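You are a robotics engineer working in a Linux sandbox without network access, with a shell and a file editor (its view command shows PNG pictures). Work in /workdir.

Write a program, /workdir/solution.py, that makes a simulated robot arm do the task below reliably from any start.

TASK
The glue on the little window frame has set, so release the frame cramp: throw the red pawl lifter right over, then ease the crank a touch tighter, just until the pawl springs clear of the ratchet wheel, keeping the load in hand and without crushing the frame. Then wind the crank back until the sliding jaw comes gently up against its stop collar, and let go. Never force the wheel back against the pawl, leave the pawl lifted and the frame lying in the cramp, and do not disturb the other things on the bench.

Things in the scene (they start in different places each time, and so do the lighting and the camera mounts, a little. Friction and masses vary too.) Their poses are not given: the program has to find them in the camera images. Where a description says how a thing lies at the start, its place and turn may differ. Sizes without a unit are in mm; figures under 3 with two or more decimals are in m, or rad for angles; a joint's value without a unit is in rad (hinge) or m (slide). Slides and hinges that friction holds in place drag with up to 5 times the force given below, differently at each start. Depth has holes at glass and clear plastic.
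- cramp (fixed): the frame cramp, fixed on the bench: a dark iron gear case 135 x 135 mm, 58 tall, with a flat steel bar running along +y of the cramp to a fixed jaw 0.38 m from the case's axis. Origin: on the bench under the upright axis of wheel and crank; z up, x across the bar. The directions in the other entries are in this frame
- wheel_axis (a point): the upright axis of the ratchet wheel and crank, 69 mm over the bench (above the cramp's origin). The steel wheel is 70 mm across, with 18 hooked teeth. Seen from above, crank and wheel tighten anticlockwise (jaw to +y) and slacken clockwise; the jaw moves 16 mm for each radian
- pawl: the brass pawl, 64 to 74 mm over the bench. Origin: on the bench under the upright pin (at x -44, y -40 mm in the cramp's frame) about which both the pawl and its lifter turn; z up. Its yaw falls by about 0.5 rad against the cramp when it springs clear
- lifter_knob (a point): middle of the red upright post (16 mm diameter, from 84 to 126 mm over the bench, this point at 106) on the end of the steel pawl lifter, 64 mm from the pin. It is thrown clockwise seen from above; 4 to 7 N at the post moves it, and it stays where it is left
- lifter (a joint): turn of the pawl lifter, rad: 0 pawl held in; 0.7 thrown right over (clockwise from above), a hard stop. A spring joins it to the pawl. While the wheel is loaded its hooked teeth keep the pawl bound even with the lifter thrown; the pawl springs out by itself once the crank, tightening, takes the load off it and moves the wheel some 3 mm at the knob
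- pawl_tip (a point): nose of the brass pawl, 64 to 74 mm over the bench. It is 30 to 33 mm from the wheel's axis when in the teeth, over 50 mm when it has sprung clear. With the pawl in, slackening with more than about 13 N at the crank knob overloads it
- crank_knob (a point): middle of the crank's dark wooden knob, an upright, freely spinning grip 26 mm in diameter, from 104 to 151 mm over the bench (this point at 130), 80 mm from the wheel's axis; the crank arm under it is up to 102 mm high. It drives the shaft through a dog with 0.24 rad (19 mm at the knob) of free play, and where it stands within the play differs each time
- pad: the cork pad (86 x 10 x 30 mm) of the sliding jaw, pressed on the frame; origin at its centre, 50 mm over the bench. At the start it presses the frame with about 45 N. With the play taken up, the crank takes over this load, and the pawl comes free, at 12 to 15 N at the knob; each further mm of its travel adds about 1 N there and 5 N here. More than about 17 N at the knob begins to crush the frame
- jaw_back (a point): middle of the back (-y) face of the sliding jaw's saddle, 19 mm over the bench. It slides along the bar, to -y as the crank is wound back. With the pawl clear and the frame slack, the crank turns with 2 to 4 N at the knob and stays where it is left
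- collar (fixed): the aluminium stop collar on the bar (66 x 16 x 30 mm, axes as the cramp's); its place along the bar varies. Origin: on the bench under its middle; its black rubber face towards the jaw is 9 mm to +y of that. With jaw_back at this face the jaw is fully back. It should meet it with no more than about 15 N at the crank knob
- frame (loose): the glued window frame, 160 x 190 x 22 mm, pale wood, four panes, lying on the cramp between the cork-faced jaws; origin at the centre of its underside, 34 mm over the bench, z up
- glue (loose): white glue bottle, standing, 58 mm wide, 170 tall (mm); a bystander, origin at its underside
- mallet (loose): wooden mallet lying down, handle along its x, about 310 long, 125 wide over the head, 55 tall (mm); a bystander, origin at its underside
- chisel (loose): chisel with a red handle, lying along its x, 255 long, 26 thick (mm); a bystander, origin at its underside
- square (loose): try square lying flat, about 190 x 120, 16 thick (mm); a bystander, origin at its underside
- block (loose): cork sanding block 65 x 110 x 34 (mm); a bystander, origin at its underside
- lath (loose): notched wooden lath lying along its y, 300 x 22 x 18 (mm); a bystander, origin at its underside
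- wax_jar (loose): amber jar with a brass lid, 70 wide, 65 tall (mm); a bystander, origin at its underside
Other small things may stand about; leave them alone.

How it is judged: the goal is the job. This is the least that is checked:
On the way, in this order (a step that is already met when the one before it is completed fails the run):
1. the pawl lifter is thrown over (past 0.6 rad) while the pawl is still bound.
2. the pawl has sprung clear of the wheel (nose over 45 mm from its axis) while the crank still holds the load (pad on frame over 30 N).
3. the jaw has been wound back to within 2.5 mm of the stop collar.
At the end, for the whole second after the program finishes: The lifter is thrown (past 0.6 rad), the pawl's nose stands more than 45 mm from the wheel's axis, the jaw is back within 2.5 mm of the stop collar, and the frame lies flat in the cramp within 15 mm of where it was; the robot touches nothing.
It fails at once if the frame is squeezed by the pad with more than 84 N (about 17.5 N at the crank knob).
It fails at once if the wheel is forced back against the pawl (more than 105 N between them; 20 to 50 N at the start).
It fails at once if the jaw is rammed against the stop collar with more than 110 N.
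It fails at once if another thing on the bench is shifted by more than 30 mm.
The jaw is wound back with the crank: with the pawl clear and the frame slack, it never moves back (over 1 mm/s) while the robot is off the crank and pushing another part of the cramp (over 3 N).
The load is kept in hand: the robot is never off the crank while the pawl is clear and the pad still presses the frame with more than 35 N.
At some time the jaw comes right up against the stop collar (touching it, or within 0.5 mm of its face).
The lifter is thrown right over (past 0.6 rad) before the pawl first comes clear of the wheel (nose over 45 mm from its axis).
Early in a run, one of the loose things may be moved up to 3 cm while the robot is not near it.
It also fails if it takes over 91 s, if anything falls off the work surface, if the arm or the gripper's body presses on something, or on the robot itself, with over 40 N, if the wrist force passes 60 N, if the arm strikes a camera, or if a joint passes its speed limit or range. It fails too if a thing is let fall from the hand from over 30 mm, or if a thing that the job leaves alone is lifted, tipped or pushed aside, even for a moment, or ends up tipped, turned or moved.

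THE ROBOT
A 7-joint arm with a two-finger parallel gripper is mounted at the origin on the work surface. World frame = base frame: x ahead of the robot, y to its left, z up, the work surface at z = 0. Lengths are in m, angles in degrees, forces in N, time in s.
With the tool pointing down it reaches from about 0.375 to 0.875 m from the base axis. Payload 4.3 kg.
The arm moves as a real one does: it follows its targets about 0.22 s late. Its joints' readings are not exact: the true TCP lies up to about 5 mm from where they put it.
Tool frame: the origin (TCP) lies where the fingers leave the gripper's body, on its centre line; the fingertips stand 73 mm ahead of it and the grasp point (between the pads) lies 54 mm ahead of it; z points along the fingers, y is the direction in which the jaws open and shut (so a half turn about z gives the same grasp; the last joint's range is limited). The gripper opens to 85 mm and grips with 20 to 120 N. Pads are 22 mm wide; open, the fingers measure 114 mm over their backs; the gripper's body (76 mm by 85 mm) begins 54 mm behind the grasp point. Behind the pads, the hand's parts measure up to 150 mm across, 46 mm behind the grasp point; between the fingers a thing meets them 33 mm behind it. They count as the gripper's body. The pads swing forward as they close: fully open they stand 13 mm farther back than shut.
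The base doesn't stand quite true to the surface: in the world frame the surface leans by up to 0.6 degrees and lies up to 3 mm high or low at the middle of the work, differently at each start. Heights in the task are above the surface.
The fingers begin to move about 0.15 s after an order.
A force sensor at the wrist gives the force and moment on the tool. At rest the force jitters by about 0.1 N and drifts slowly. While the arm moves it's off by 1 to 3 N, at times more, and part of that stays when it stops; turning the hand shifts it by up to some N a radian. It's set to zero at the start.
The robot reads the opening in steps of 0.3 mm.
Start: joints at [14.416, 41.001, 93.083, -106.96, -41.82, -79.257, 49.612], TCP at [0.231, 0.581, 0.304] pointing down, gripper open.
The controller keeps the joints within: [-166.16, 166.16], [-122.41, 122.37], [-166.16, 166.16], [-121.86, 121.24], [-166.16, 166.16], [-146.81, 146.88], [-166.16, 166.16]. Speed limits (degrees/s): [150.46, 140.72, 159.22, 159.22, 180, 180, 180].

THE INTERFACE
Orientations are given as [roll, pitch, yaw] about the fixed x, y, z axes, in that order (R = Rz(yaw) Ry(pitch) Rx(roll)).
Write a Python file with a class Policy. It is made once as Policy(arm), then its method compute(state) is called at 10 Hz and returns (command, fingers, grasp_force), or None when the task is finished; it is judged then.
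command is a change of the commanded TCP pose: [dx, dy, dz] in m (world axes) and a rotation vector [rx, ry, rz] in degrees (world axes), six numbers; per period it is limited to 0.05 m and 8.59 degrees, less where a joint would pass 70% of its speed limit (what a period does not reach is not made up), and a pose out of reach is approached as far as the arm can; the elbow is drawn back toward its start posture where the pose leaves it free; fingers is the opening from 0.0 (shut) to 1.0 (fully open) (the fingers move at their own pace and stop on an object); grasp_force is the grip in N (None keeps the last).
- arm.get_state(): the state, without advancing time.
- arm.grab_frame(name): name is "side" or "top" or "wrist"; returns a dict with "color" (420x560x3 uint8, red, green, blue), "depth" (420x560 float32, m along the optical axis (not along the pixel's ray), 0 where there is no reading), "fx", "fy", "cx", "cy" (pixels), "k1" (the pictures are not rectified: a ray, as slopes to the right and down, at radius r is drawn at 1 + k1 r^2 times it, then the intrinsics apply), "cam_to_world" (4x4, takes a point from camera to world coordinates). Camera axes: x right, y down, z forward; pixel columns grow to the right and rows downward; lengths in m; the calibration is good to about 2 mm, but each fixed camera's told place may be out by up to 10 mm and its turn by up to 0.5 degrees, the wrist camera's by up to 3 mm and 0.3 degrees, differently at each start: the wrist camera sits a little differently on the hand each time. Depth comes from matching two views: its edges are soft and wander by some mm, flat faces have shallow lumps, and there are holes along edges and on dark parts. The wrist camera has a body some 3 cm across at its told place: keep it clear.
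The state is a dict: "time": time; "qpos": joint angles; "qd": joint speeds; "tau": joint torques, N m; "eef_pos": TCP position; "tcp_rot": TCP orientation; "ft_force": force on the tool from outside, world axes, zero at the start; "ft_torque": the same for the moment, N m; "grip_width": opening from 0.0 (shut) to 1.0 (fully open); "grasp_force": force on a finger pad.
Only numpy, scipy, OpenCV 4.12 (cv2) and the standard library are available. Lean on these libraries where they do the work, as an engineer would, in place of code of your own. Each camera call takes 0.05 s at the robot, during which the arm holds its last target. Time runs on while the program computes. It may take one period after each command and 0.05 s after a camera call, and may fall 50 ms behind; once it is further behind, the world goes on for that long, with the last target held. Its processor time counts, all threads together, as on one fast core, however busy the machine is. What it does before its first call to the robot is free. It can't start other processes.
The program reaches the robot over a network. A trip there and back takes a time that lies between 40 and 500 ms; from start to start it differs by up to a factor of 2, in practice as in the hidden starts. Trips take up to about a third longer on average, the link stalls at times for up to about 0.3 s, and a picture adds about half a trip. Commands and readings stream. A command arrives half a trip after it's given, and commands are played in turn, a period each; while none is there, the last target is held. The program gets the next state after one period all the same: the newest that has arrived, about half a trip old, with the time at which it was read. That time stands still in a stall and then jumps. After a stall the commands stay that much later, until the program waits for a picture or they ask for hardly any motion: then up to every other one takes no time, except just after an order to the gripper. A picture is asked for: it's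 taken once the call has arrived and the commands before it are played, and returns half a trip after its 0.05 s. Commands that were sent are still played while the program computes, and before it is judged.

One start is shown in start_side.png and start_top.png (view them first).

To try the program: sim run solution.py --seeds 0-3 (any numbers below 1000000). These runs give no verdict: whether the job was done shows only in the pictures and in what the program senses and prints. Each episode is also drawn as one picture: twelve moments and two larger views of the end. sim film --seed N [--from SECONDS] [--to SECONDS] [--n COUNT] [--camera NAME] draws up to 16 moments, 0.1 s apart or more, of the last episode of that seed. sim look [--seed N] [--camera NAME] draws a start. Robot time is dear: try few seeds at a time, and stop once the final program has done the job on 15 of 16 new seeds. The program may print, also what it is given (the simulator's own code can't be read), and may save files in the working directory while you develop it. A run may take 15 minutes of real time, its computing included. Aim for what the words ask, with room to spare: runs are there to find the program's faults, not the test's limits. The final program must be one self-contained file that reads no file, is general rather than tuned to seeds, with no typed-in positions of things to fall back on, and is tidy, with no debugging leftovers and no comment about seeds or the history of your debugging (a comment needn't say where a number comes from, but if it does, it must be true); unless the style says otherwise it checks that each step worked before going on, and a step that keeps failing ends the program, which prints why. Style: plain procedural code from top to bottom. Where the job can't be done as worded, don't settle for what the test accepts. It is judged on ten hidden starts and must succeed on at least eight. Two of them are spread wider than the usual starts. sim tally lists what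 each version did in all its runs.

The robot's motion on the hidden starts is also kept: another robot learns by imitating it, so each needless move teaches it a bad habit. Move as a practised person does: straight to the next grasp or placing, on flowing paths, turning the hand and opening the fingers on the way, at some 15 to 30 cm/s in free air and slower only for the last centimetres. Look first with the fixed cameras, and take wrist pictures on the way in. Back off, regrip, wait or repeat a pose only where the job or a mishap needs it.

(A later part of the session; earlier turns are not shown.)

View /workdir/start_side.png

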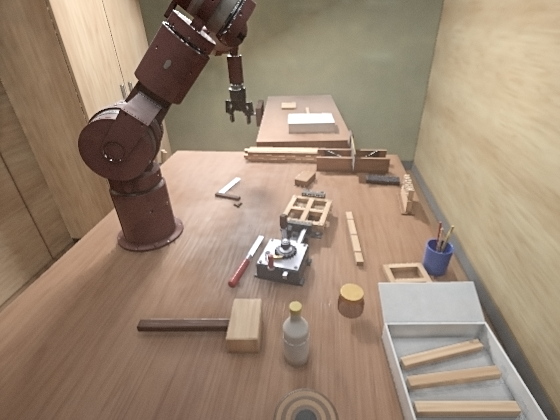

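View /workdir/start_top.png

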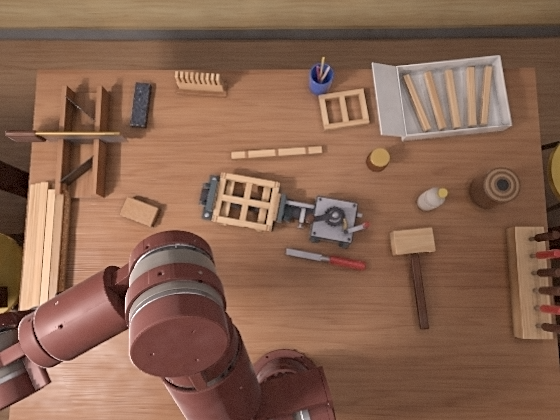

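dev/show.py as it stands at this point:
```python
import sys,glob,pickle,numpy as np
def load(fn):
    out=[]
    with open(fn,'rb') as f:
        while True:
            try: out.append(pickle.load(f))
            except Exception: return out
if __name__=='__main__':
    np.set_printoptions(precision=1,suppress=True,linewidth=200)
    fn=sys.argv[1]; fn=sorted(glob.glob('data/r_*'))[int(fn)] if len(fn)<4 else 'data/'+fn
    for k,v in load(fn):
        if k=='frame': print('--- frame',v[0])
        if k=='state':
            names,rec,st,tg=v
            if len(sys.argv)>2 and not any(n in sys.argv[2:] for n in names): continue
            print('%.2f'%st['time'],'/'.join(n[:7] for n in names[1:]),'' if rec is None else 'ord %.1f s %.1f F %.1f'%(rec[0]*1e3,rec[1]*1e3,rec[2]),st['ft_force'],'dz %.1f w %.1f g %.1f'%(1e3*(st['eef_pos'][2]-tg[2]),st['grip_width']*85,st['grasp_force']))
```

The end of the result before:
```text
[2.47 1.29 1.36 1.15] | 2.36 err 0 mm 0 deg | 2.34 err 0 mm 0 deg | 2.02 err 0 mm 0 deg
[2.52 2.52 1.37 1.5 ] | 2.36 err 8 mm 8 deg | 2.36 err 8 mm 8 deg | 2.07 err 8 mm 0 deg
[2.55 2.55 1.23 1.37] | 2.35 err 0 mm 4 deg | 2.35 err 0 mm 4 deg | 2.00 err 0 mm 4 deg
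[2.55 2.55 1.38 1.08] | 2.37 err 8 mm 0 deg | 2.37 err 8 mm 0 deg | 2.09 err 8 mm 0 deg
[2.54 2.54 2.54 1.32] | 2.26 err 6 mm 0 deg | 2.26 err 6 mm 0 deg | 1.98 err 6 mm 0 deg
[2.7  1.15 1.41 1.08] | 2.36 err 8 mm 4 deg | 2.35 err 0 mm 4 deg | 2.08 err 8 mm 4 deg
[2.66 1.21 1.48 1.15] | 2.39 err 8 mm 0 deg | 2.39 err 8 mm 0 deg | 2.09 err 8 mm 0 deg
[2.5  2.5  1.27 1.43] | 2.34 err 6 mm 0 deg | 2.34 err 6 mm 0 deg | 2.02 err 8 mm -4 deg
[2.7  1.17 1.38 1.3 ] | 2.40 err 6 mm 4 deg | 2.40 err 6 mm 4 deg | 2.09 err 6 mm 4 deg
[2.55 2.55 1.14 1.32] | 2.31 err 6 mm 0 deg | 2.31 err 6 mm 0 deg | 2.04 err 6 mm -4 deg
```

```bash
cd /workdir; python3 dev/show.py -1 throw_lifter take_knob | cut -c1-120 | sed -n 15,58p; python3 dev/show.py -2 spring_pawl wind_back | cut -c1-130 | sed -n 8,42p;  python3 dev/show.py -3 spring_pawl | cut -c1-130 | sed -n 10,30p
```

```text
5.18 do_what/throw_l/glide  [-0.6  0.5 -0.5] dz 53.1 w 2.9 g 0.0
5.28 do_what/throw_l/glide  [0.3 0.5 0.7] dz 52.7 w 2.9 g 0.0
5.38 do_what/throw_l/run_to/advance  [ 1.1 -0.1 -0. ] dz 44.8 w 2.9 g 0.0
5.48 do_what/throw_l/run_to/advance ord 2.0 s -17.0 F -0.4 [ 0.6 -0.1 -0.3] dz 30.8 w 2.9 g 0.0
5.54 do_what/throw_l/run_to/advance ord 8.0 s -15.7 F -0.3 [ 0.6  0.1 -1. ] dz 22.3 w 2.9 g 0.0
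5.67 do_what/throw_l/run_to/advance ord 14.0 s -13.2 F -0.8 [-0.   0.1 -0.5] dz 7.6 w 2.9 g 0.0
5.78 do_what/throw_l/run_to/advance ord 20.0 s -11.4 F -0.5 [ 0.2  0.3 -1.1] dz 2.2 w 2.9 g 0.0
5.88 do_what/throw_l/run_to/advance ord 26.0 s -10.1 F -0.0 [ 0.4  1.2 -0.4] dz 0.4 w 2.9 g 0.0
5.97 do_what/throw_l/run_to/advance ord 32.0 s -7.4 F -0.2 [-0.   1.7 -0.4] dz -0.0 w 2.9 g 0.0
6.08 do_what/throw_l/run_to/advance ord 37.0 s -1.7 F -1.3 [-0.7  0.9  0.6] dz -0.6 w 2.9 g 0.0
6.17 do_what/throw_l/run_to/advance ord 41.1 s 3.4 F 14.1 [14.9  2.9 -4. ] dz -0.6 w 2.9 g 7.7
6.28 do_what/throw_l/run_to/advance ord 44.1 s 9.2 F 15.5 [ 17.1  -0.5 -12.1] dz -0.5 w 2.9 g 8.2
6.38 do_what/throw_l/run_to/advance ord 46.2 s 15.8 F 16.0 [ 17.    1.2 -12.3] dz -0.5 w 2.9 g 8.2
6.48 do_what/throw_l/run_to/advance ord 46.9 s 22.1 F 15.8 [ 16.9   0.8 -17. ] dz -0.4 w 2.9 g 8.2
6.58 do_what/throw_l/feel_fo/creep/advance ord 47.2 s 28.0 F 15.3 [ 16.6   2.1 -17. ] dz -0.1 w 2.9 g 8.2
6.68 do_what/throw_l/feel_fo/creep/advance ord 47.4 s 33.0 F 17.5 [ 18.5  -1.9 -16.9] dz 0.3 w 2.9 g 8.4
6.77 do_what/throw_l/feel_fo/creep/advance ord 47.7 s 36.5 F 16.0 [ 16.9  -2.8 -16.6] dz 0.6 w 2.9 g 8.5
6.87 do_what/throw_l/feel_fo/creep/advance ord 48.0 s 39.8 F 16.4 [ 16.9  -4.5 -16.4] dz 0.8 w 2.9 g 8.6
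6.94 do_what/throw_l/feel_fo/creep/advance ord 48.3 s 41.7 F 16.9 [ 17.2  -5.2 -17.3] dz 0.8 w 2.9 g 8.6
7.08 do_what/throw_l/feel_fo/creep/advance ord 48.6 s 43.6 F 16.7 [ 16.3  -7.3 -17.2] dz 0.8 w 2.9 g 8.7
7.17 do_what/throw_l/feel_fo/creep/advance ord 48.9 s 44.2 F 17.3 [ 16.2  -9.5 -14.5] dz 0.7 w 2.9 g 8.9
7.28 do_what/throw_l/feel_fo/creep/advance ord 49.2 s 44.6 F 17.4 [ 16.  -10.1 -10.1] dz 0.6 w 2.9 g 9.0
7.38 do_what/throw_l/feel_fo/creep/advance ord 49.5 s 44.9 F 17.2 [16.1 -9.1 -8.8] dz 0.6 w 2.9 g 9.0
7.47 do_what/throw_l/feel_fo/creep/advance ord 49.8 s 45.2 F 17.1 [16.2 -8.7 -9.2] dz 0.6 w 2.9 g 9.0
7.58 do_what/throw_l/feel_fo/creep/advance ord 50.1 s 45.5 F 17.0 [16.  -9.  -9.4] dz 0.6 w 2.9 g 9.0
7.68 do_what/throw_l/feel_fo/creep/advance ord 50.3 s 45.7 F 21.1 [ 19.4 -11.5 -10.6] dz 0.6 w 2.9 g 10.8
7.78 do_what/take_kn  [ 22.2 -12.8 -12.2] dz -0.5 w 2.9 g 12.4
7.88 do_what/take_kn  [ 24.9 -14.6 -13.9] dz -6.1 w 2.9 g 13.9
7.98 do_what/take_kn  [ 27.7 -16.6 -15.4] dz -19.3 w 2.9 g 15.5
8.07 do_what/take_kn  [ 30.4 -17.8 -16.9] dz -38.0 w 2.9 g 16.9
8.18 do_what/take_kn  [ 33.4 -19.  -18.4] dz -58.3 w 2.9 g 18.6
8.28 do_what/take_kn  [ 36.  -21.8 -16.1] dz -72.3 w 2.9 g 20.4
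8.38 do_what/take_kn  [ 13.6  -0.8 -10.1] dz -79.8 w 2.9 g 6.2
8.48 do_what/take_kn  [ 0.2 -0.5 -0.3] dz -80.3 w 2.9 g 0.0
8.57 do_what/take_kn  [ 0.5 -0.1 -0.2] dz -74.2 w 2.9 g 0.0
8.68 do_what/take_kn  [ 0.5 -0.4  0. ] dz -58.8 w 2.9 g 0.0
8.78 do_what/take_kn  [ 0.8 -0.6 -2. ] dz -37.5 w 7.8 g 0.0
8.88 do_what/take_kn  [-1.5  0.3 -0.3] dz -16.6 w 22.4 g 0.0
8.98 do_what/take_kn  [-0.3  0.4  0.5] dz 8.1 w 37.3 g 0.0
9.08 do_what/take_kn  [ 0.9 -0.4  0.8] dz 29.9 w 48.0 g 0.0
9.18 do_what/take_kn  [1.4 1.  0.7] dz 46.0 w 48.0 g 0.0
9.28 do_what/take_kn  [ 0.3  0.3 -1.1] dz 57.5 w 48.0 g 0.0
9.38 do_what/take_kn  [-0.5 -1.2  0.2] dz 64.5 w 48.0 g 0.0
9.47 do_what/take_kn  [-0.4 -2.6 -1.1] dz 67.0 w 48.0 g 0.0
11.68 do_what/spring_/ease_ti/creep/advance ord 4.7 s 0.2 F -0.8 [ 1.  -5.4  6.3] dz -0.3 w 25.6 g 4.2
11.79 do_what/spring_/ease_ti/creep/advance ord 5.2 s 0.6 F 0.9 [ 2.4 -4.3  7.4] dz -1.0 w 25.6 g 4.6
11.89 do_what/spring_/ease_ti/creep/advance ord 5.6 s 1.0 F 1.2 [ 2.5 -3.9  6.8] dz -1.0 w 25.6 g 4.5
11.98 do_what/spring_/ease_ti/creep/advance ord 6.0 s 1.5 F 1.4 [ 1.3 -1.8  2.8] dz -0.9 w 25.6 g 4.0
12.09 do_what/spring_/ease_ti/creep/advance ord 6.6 s 2.3 F 1.5 [ 3.6 -4.8 -3.7] dz -0.8 w 25.6 g 3.8
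12.12 do_what/spring_/ease_ti/creep/advance ord 7.1 s 2.5 F 2.4 [ 3.9 -3.7 -5.1] dz -0.8 w 25.6 g 3.5
12.29 do_what/spring_/ease_ti/creep/advance ord 8.0 s 3.8 F 6.3 [ 2.6  4.9 -8.1] dz -0.3 w 25.6 g 3.5
12.38 do_what/spring_/ease_ti/creep/advance ord 8.5 s 4.4 F 8.6 [  3.4   7.6 -10.4] dz -0.1 w 25.6 g 4.4
12.49 do_what/spring_/ease_ti/creep/advance ord 8.8 s 4.8 F 9.3 [ 3.7  8.3 -9.8] dz -0.1 w 25.6 g 5.0
12.59 do_what/spring_/ease_ti/creep/advance ord 9.1 s 5.2 F 10.6 [ 4.4  9.5 -9. ] dz -0.2 w 25.6 g 5.6
12.68 do_what/spring_/ease_ti/creep/advance ord 9.4 s 5.7 F 11.4 [ 4.7 10.4 -9.4] dz -0.1 w 25.6 g 6.1
12.79 do_what/spring_/ease_ti/creep/advance ord 9.7 s 6.4 F 11.5 [  4.3  10.9 -10.5] dz -0.1 w 25.6 g 6.4
12.88 do_what/spring_/ease_ti/creep/advance ord 10.0 s 6.8 F 12.0 [  4.6  11.4 -10. ] dz -0.1 w 25.6 g 6.6
12.98 do_what/spring_/ease_ti/creep/advance ord 10.1 s 7.1 F 12.2 [ 4.4 11.9 -9.3] dz -0.1 w 25.6 g 6.8
13.09 do_what/spring_/ease_ti/creep/advance ord 10.2 s 7.4 F 12.5 [ 4.3 12.4 -9.3] dz -0.1 w 25.6 g 7.0
13.19 do_what/spring_/ease_ti/creep/advance ord 10.3 s 7.8 F 12.3 [ 4.  12.3 -8.8] dz -0.1 w 25.6 g 7.2
13.28 do_what/spring_/ease_ti/creep/advance ord 10.5 s 8.1 F 13.1 [ 4.5 13.  -8.9] dz -0.1 w 25.6 g 7.4
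13.39 do_what/spring_/ease_ti/creep/advance ord 10.6 s 8.3 F 13.0 [ 4.2 13.2 -9.3] dz -0.1 w 25.6 g 7.5
13.49 do_what/spring_/ease_ti/creep/advance ord 10.7 s 8.5 F 13.3 [ 4.2 13.6 -9.1] dz -0.1 w 25.6 g 7.6
13.58 do_what/spring_/ease_ti/creep/advance ord 10.8 s 8.6 F 13.5 [ 4.2 13.8 -8.9] dz -0.1 w 25.6 g 7.6
13.69 do_what/spring_/ease_ti/creep/advance ord 10.9 s 8.8 F 13.5 [ 4.3 13.8 -8.8] dz -0.1 w 25.6 g 7.7
13.78 do_what/spring_/ease_ti/creep/advance ord 11.1 s 8.9 F 13.7 [ 4.3 14.1 -8.6] dz -0.1 w 25.6 g 7.8
--- frame wrist
13.88 do_what/wind_ba  [ 4.7 14.9 -8.6] dz -0.1 w 25.6 g 8.3
14.14 do_what/wind_ba ord 4.5 s 1.9 F -16.1 [ 5.3 16.6 -9.2] dz -0.0 w 25.6 g 9.2
14.25 do_what/wind_ba ord 9.0 s 1.7 F -16.4 [ 5.2 17.1 -8.2] dz -0.1 w 25.6 g 9.4
14.35 do_what/wind_ba ord 15.0 s 1.2 F -16.6 [ 6.2 16.2  1.5] dz -0.4 w 26.9 g 9.1
14.45 do_what/wind_ba ord 22.0 s 1.5 F -13.2 [ 5.8 11.5 14.7] dz -1.1 w 26.9 g 7.0
14.55 do_what/wind_ba ord 29.0 s 4.0 F -11.8 [ 5.9  9.4 11.1] dz -1.3 w 26.9 g 5.6
14.64 do_what/wind_ba ord 36.0 s 8.1 F -7.6 [ 3.4  6.  -7.7] dz -0.9 w 26.9 g 3.8
14.75 do_what/wind_ba ord 43.0 s 14.4 F -2.0 [ 0.   1.2 -3. ] dz -0.3 w 26.9 g 1.2
14.85 do_what/wind_ba ord 50.0 s 20.7 F 1.1 [-1.4 -2.5  0.9] dz 0.1 w 26.9 g 0.6
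14.95 do_what/wind_ba ord 57.0 s 27.5 F 0.3 [-1.2 -1.4 -1.7] dz 0.1 w 26.9 g 0.7
15.05 do_what/wind_ba ord 64.0 s 34.6 F 0.0 [-1.4  0.  -0.8] dz -0.0 w 26.9 g 0.7
15.15 do_what/wind_ba ord 71.0 s 41.6 F 3.1 [-3.6 -4.4 -0.1] dz -0.0 w 26.9 g 2.2
10.59 do_what/spring_/ease_ti/creep/advance ord 7.7 s 4.0 F 1.5 [ 1.4 -2.3 11.5] dz -2.0 w 25.6 g 5.7
10.70 do_what/spring_/ease_ti/creep/advance ord 8.8 s 4.9 F 0.9 [ 1.2 -3.3  9.7] dz -2.1 w 25.6 g 5.6
10.80 do_what/spring_/ease_ti/creep/advance ord 9.8 s 5.8 F 2.1 [ 2.5 -3.3  5.6] dz -2.0 w 25.6 g 5.5
10.90 do_what/spring_/ease_ti/creep/advance ord 10.7 s 6.6 F 5.2 [ 5.7 -2.9  4. ] dz -1.9 w 25.6 g 5.4
11.00 do_what/spring_/ease_ti/creep/advance ord 11.4 s 7.4 F 8.4 [7.9 0.1 1.8] dz -1.9 w 25.6 g 5.6
11.10 do_what/spring_/ease_ti/creep/advance ord 11.7 s 8.1 F 9.5 [ 8.6  1.4 -0.1] dz -1.8 w 25.6 g 6.2
11.20 do_what/spring_/ease_ti/creep/advance ord 12.0 s 8.8 F 10.4 [ 9.1  2.7 -0.2] dz -1.8 w 25.6 g 6.9
11.30 do_what/spring_/ease_ti/creep/advance ord 12.3 s 9.4 F 11.0 [ 9.4  3.2 -1.9] dz -1.7 w 25.6 g 7.1
11.37 do_what/spring_/ease_ti/creep/advance ord 12.6 s 9.8 F 11.7 [ 9.9  3.9 -2.7] dz -1.7 w 25.6 g 7.2
11.37 do_what/spring_/ease_ti/creep/advance ord 12.6 s 9.8 F 11.7 [ 9.9  3.9 -2.7] dz -1.7 w 25.6 g 7.2
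11.37 do_what/spring_/ease_ti/creep/advance ord 12.6 s 9.8 F 11.7 [ 9.9  3.9 -2.7] dz -1.7 w 25.6 g 7.2
11.70 do_what/spring_/ease_ti/creep/advance ord 12.7 s 10.6 F 12.3 [10.8  3.5 -3.8] dz -1.7 w 25.6 g 7.5
11.80 do_what/spring_/ease_ti/creep/advance ord 12.8 s 10.7 F 12.2 [10.9  3.1 -4.2] dz -1.7 w 25.6 g 7.6
11.90 do_what/spring_/ease_ti/creep/advance ord 13.0 s 10.7 F 12.3 [10.8  3.5 -4.3] dz -1.7 w 25.6 g 7.6
--- frame wrist
11.93 do_what/spring_/creep/advance ord 13.2 s 10.7 F 12.6 [11.2  3.2 -4.3] dz -1.7 w 25.6 g 7.6
--- frame wrist
12.35 do_what/spring_/creep/advance ord 13.4 s 11.1 F 12.5 [11.4  2.8 -5.7] dz -1.6 w 25.6 g 7.8
--- frame wrist
12.61 do_what/spring_/creep/advance ord 13.6 s 11.2 F 12.6 [11.6  2.5 -6.4] dz -1.6 w 25.6 g 7.9
--- frame wrist
```

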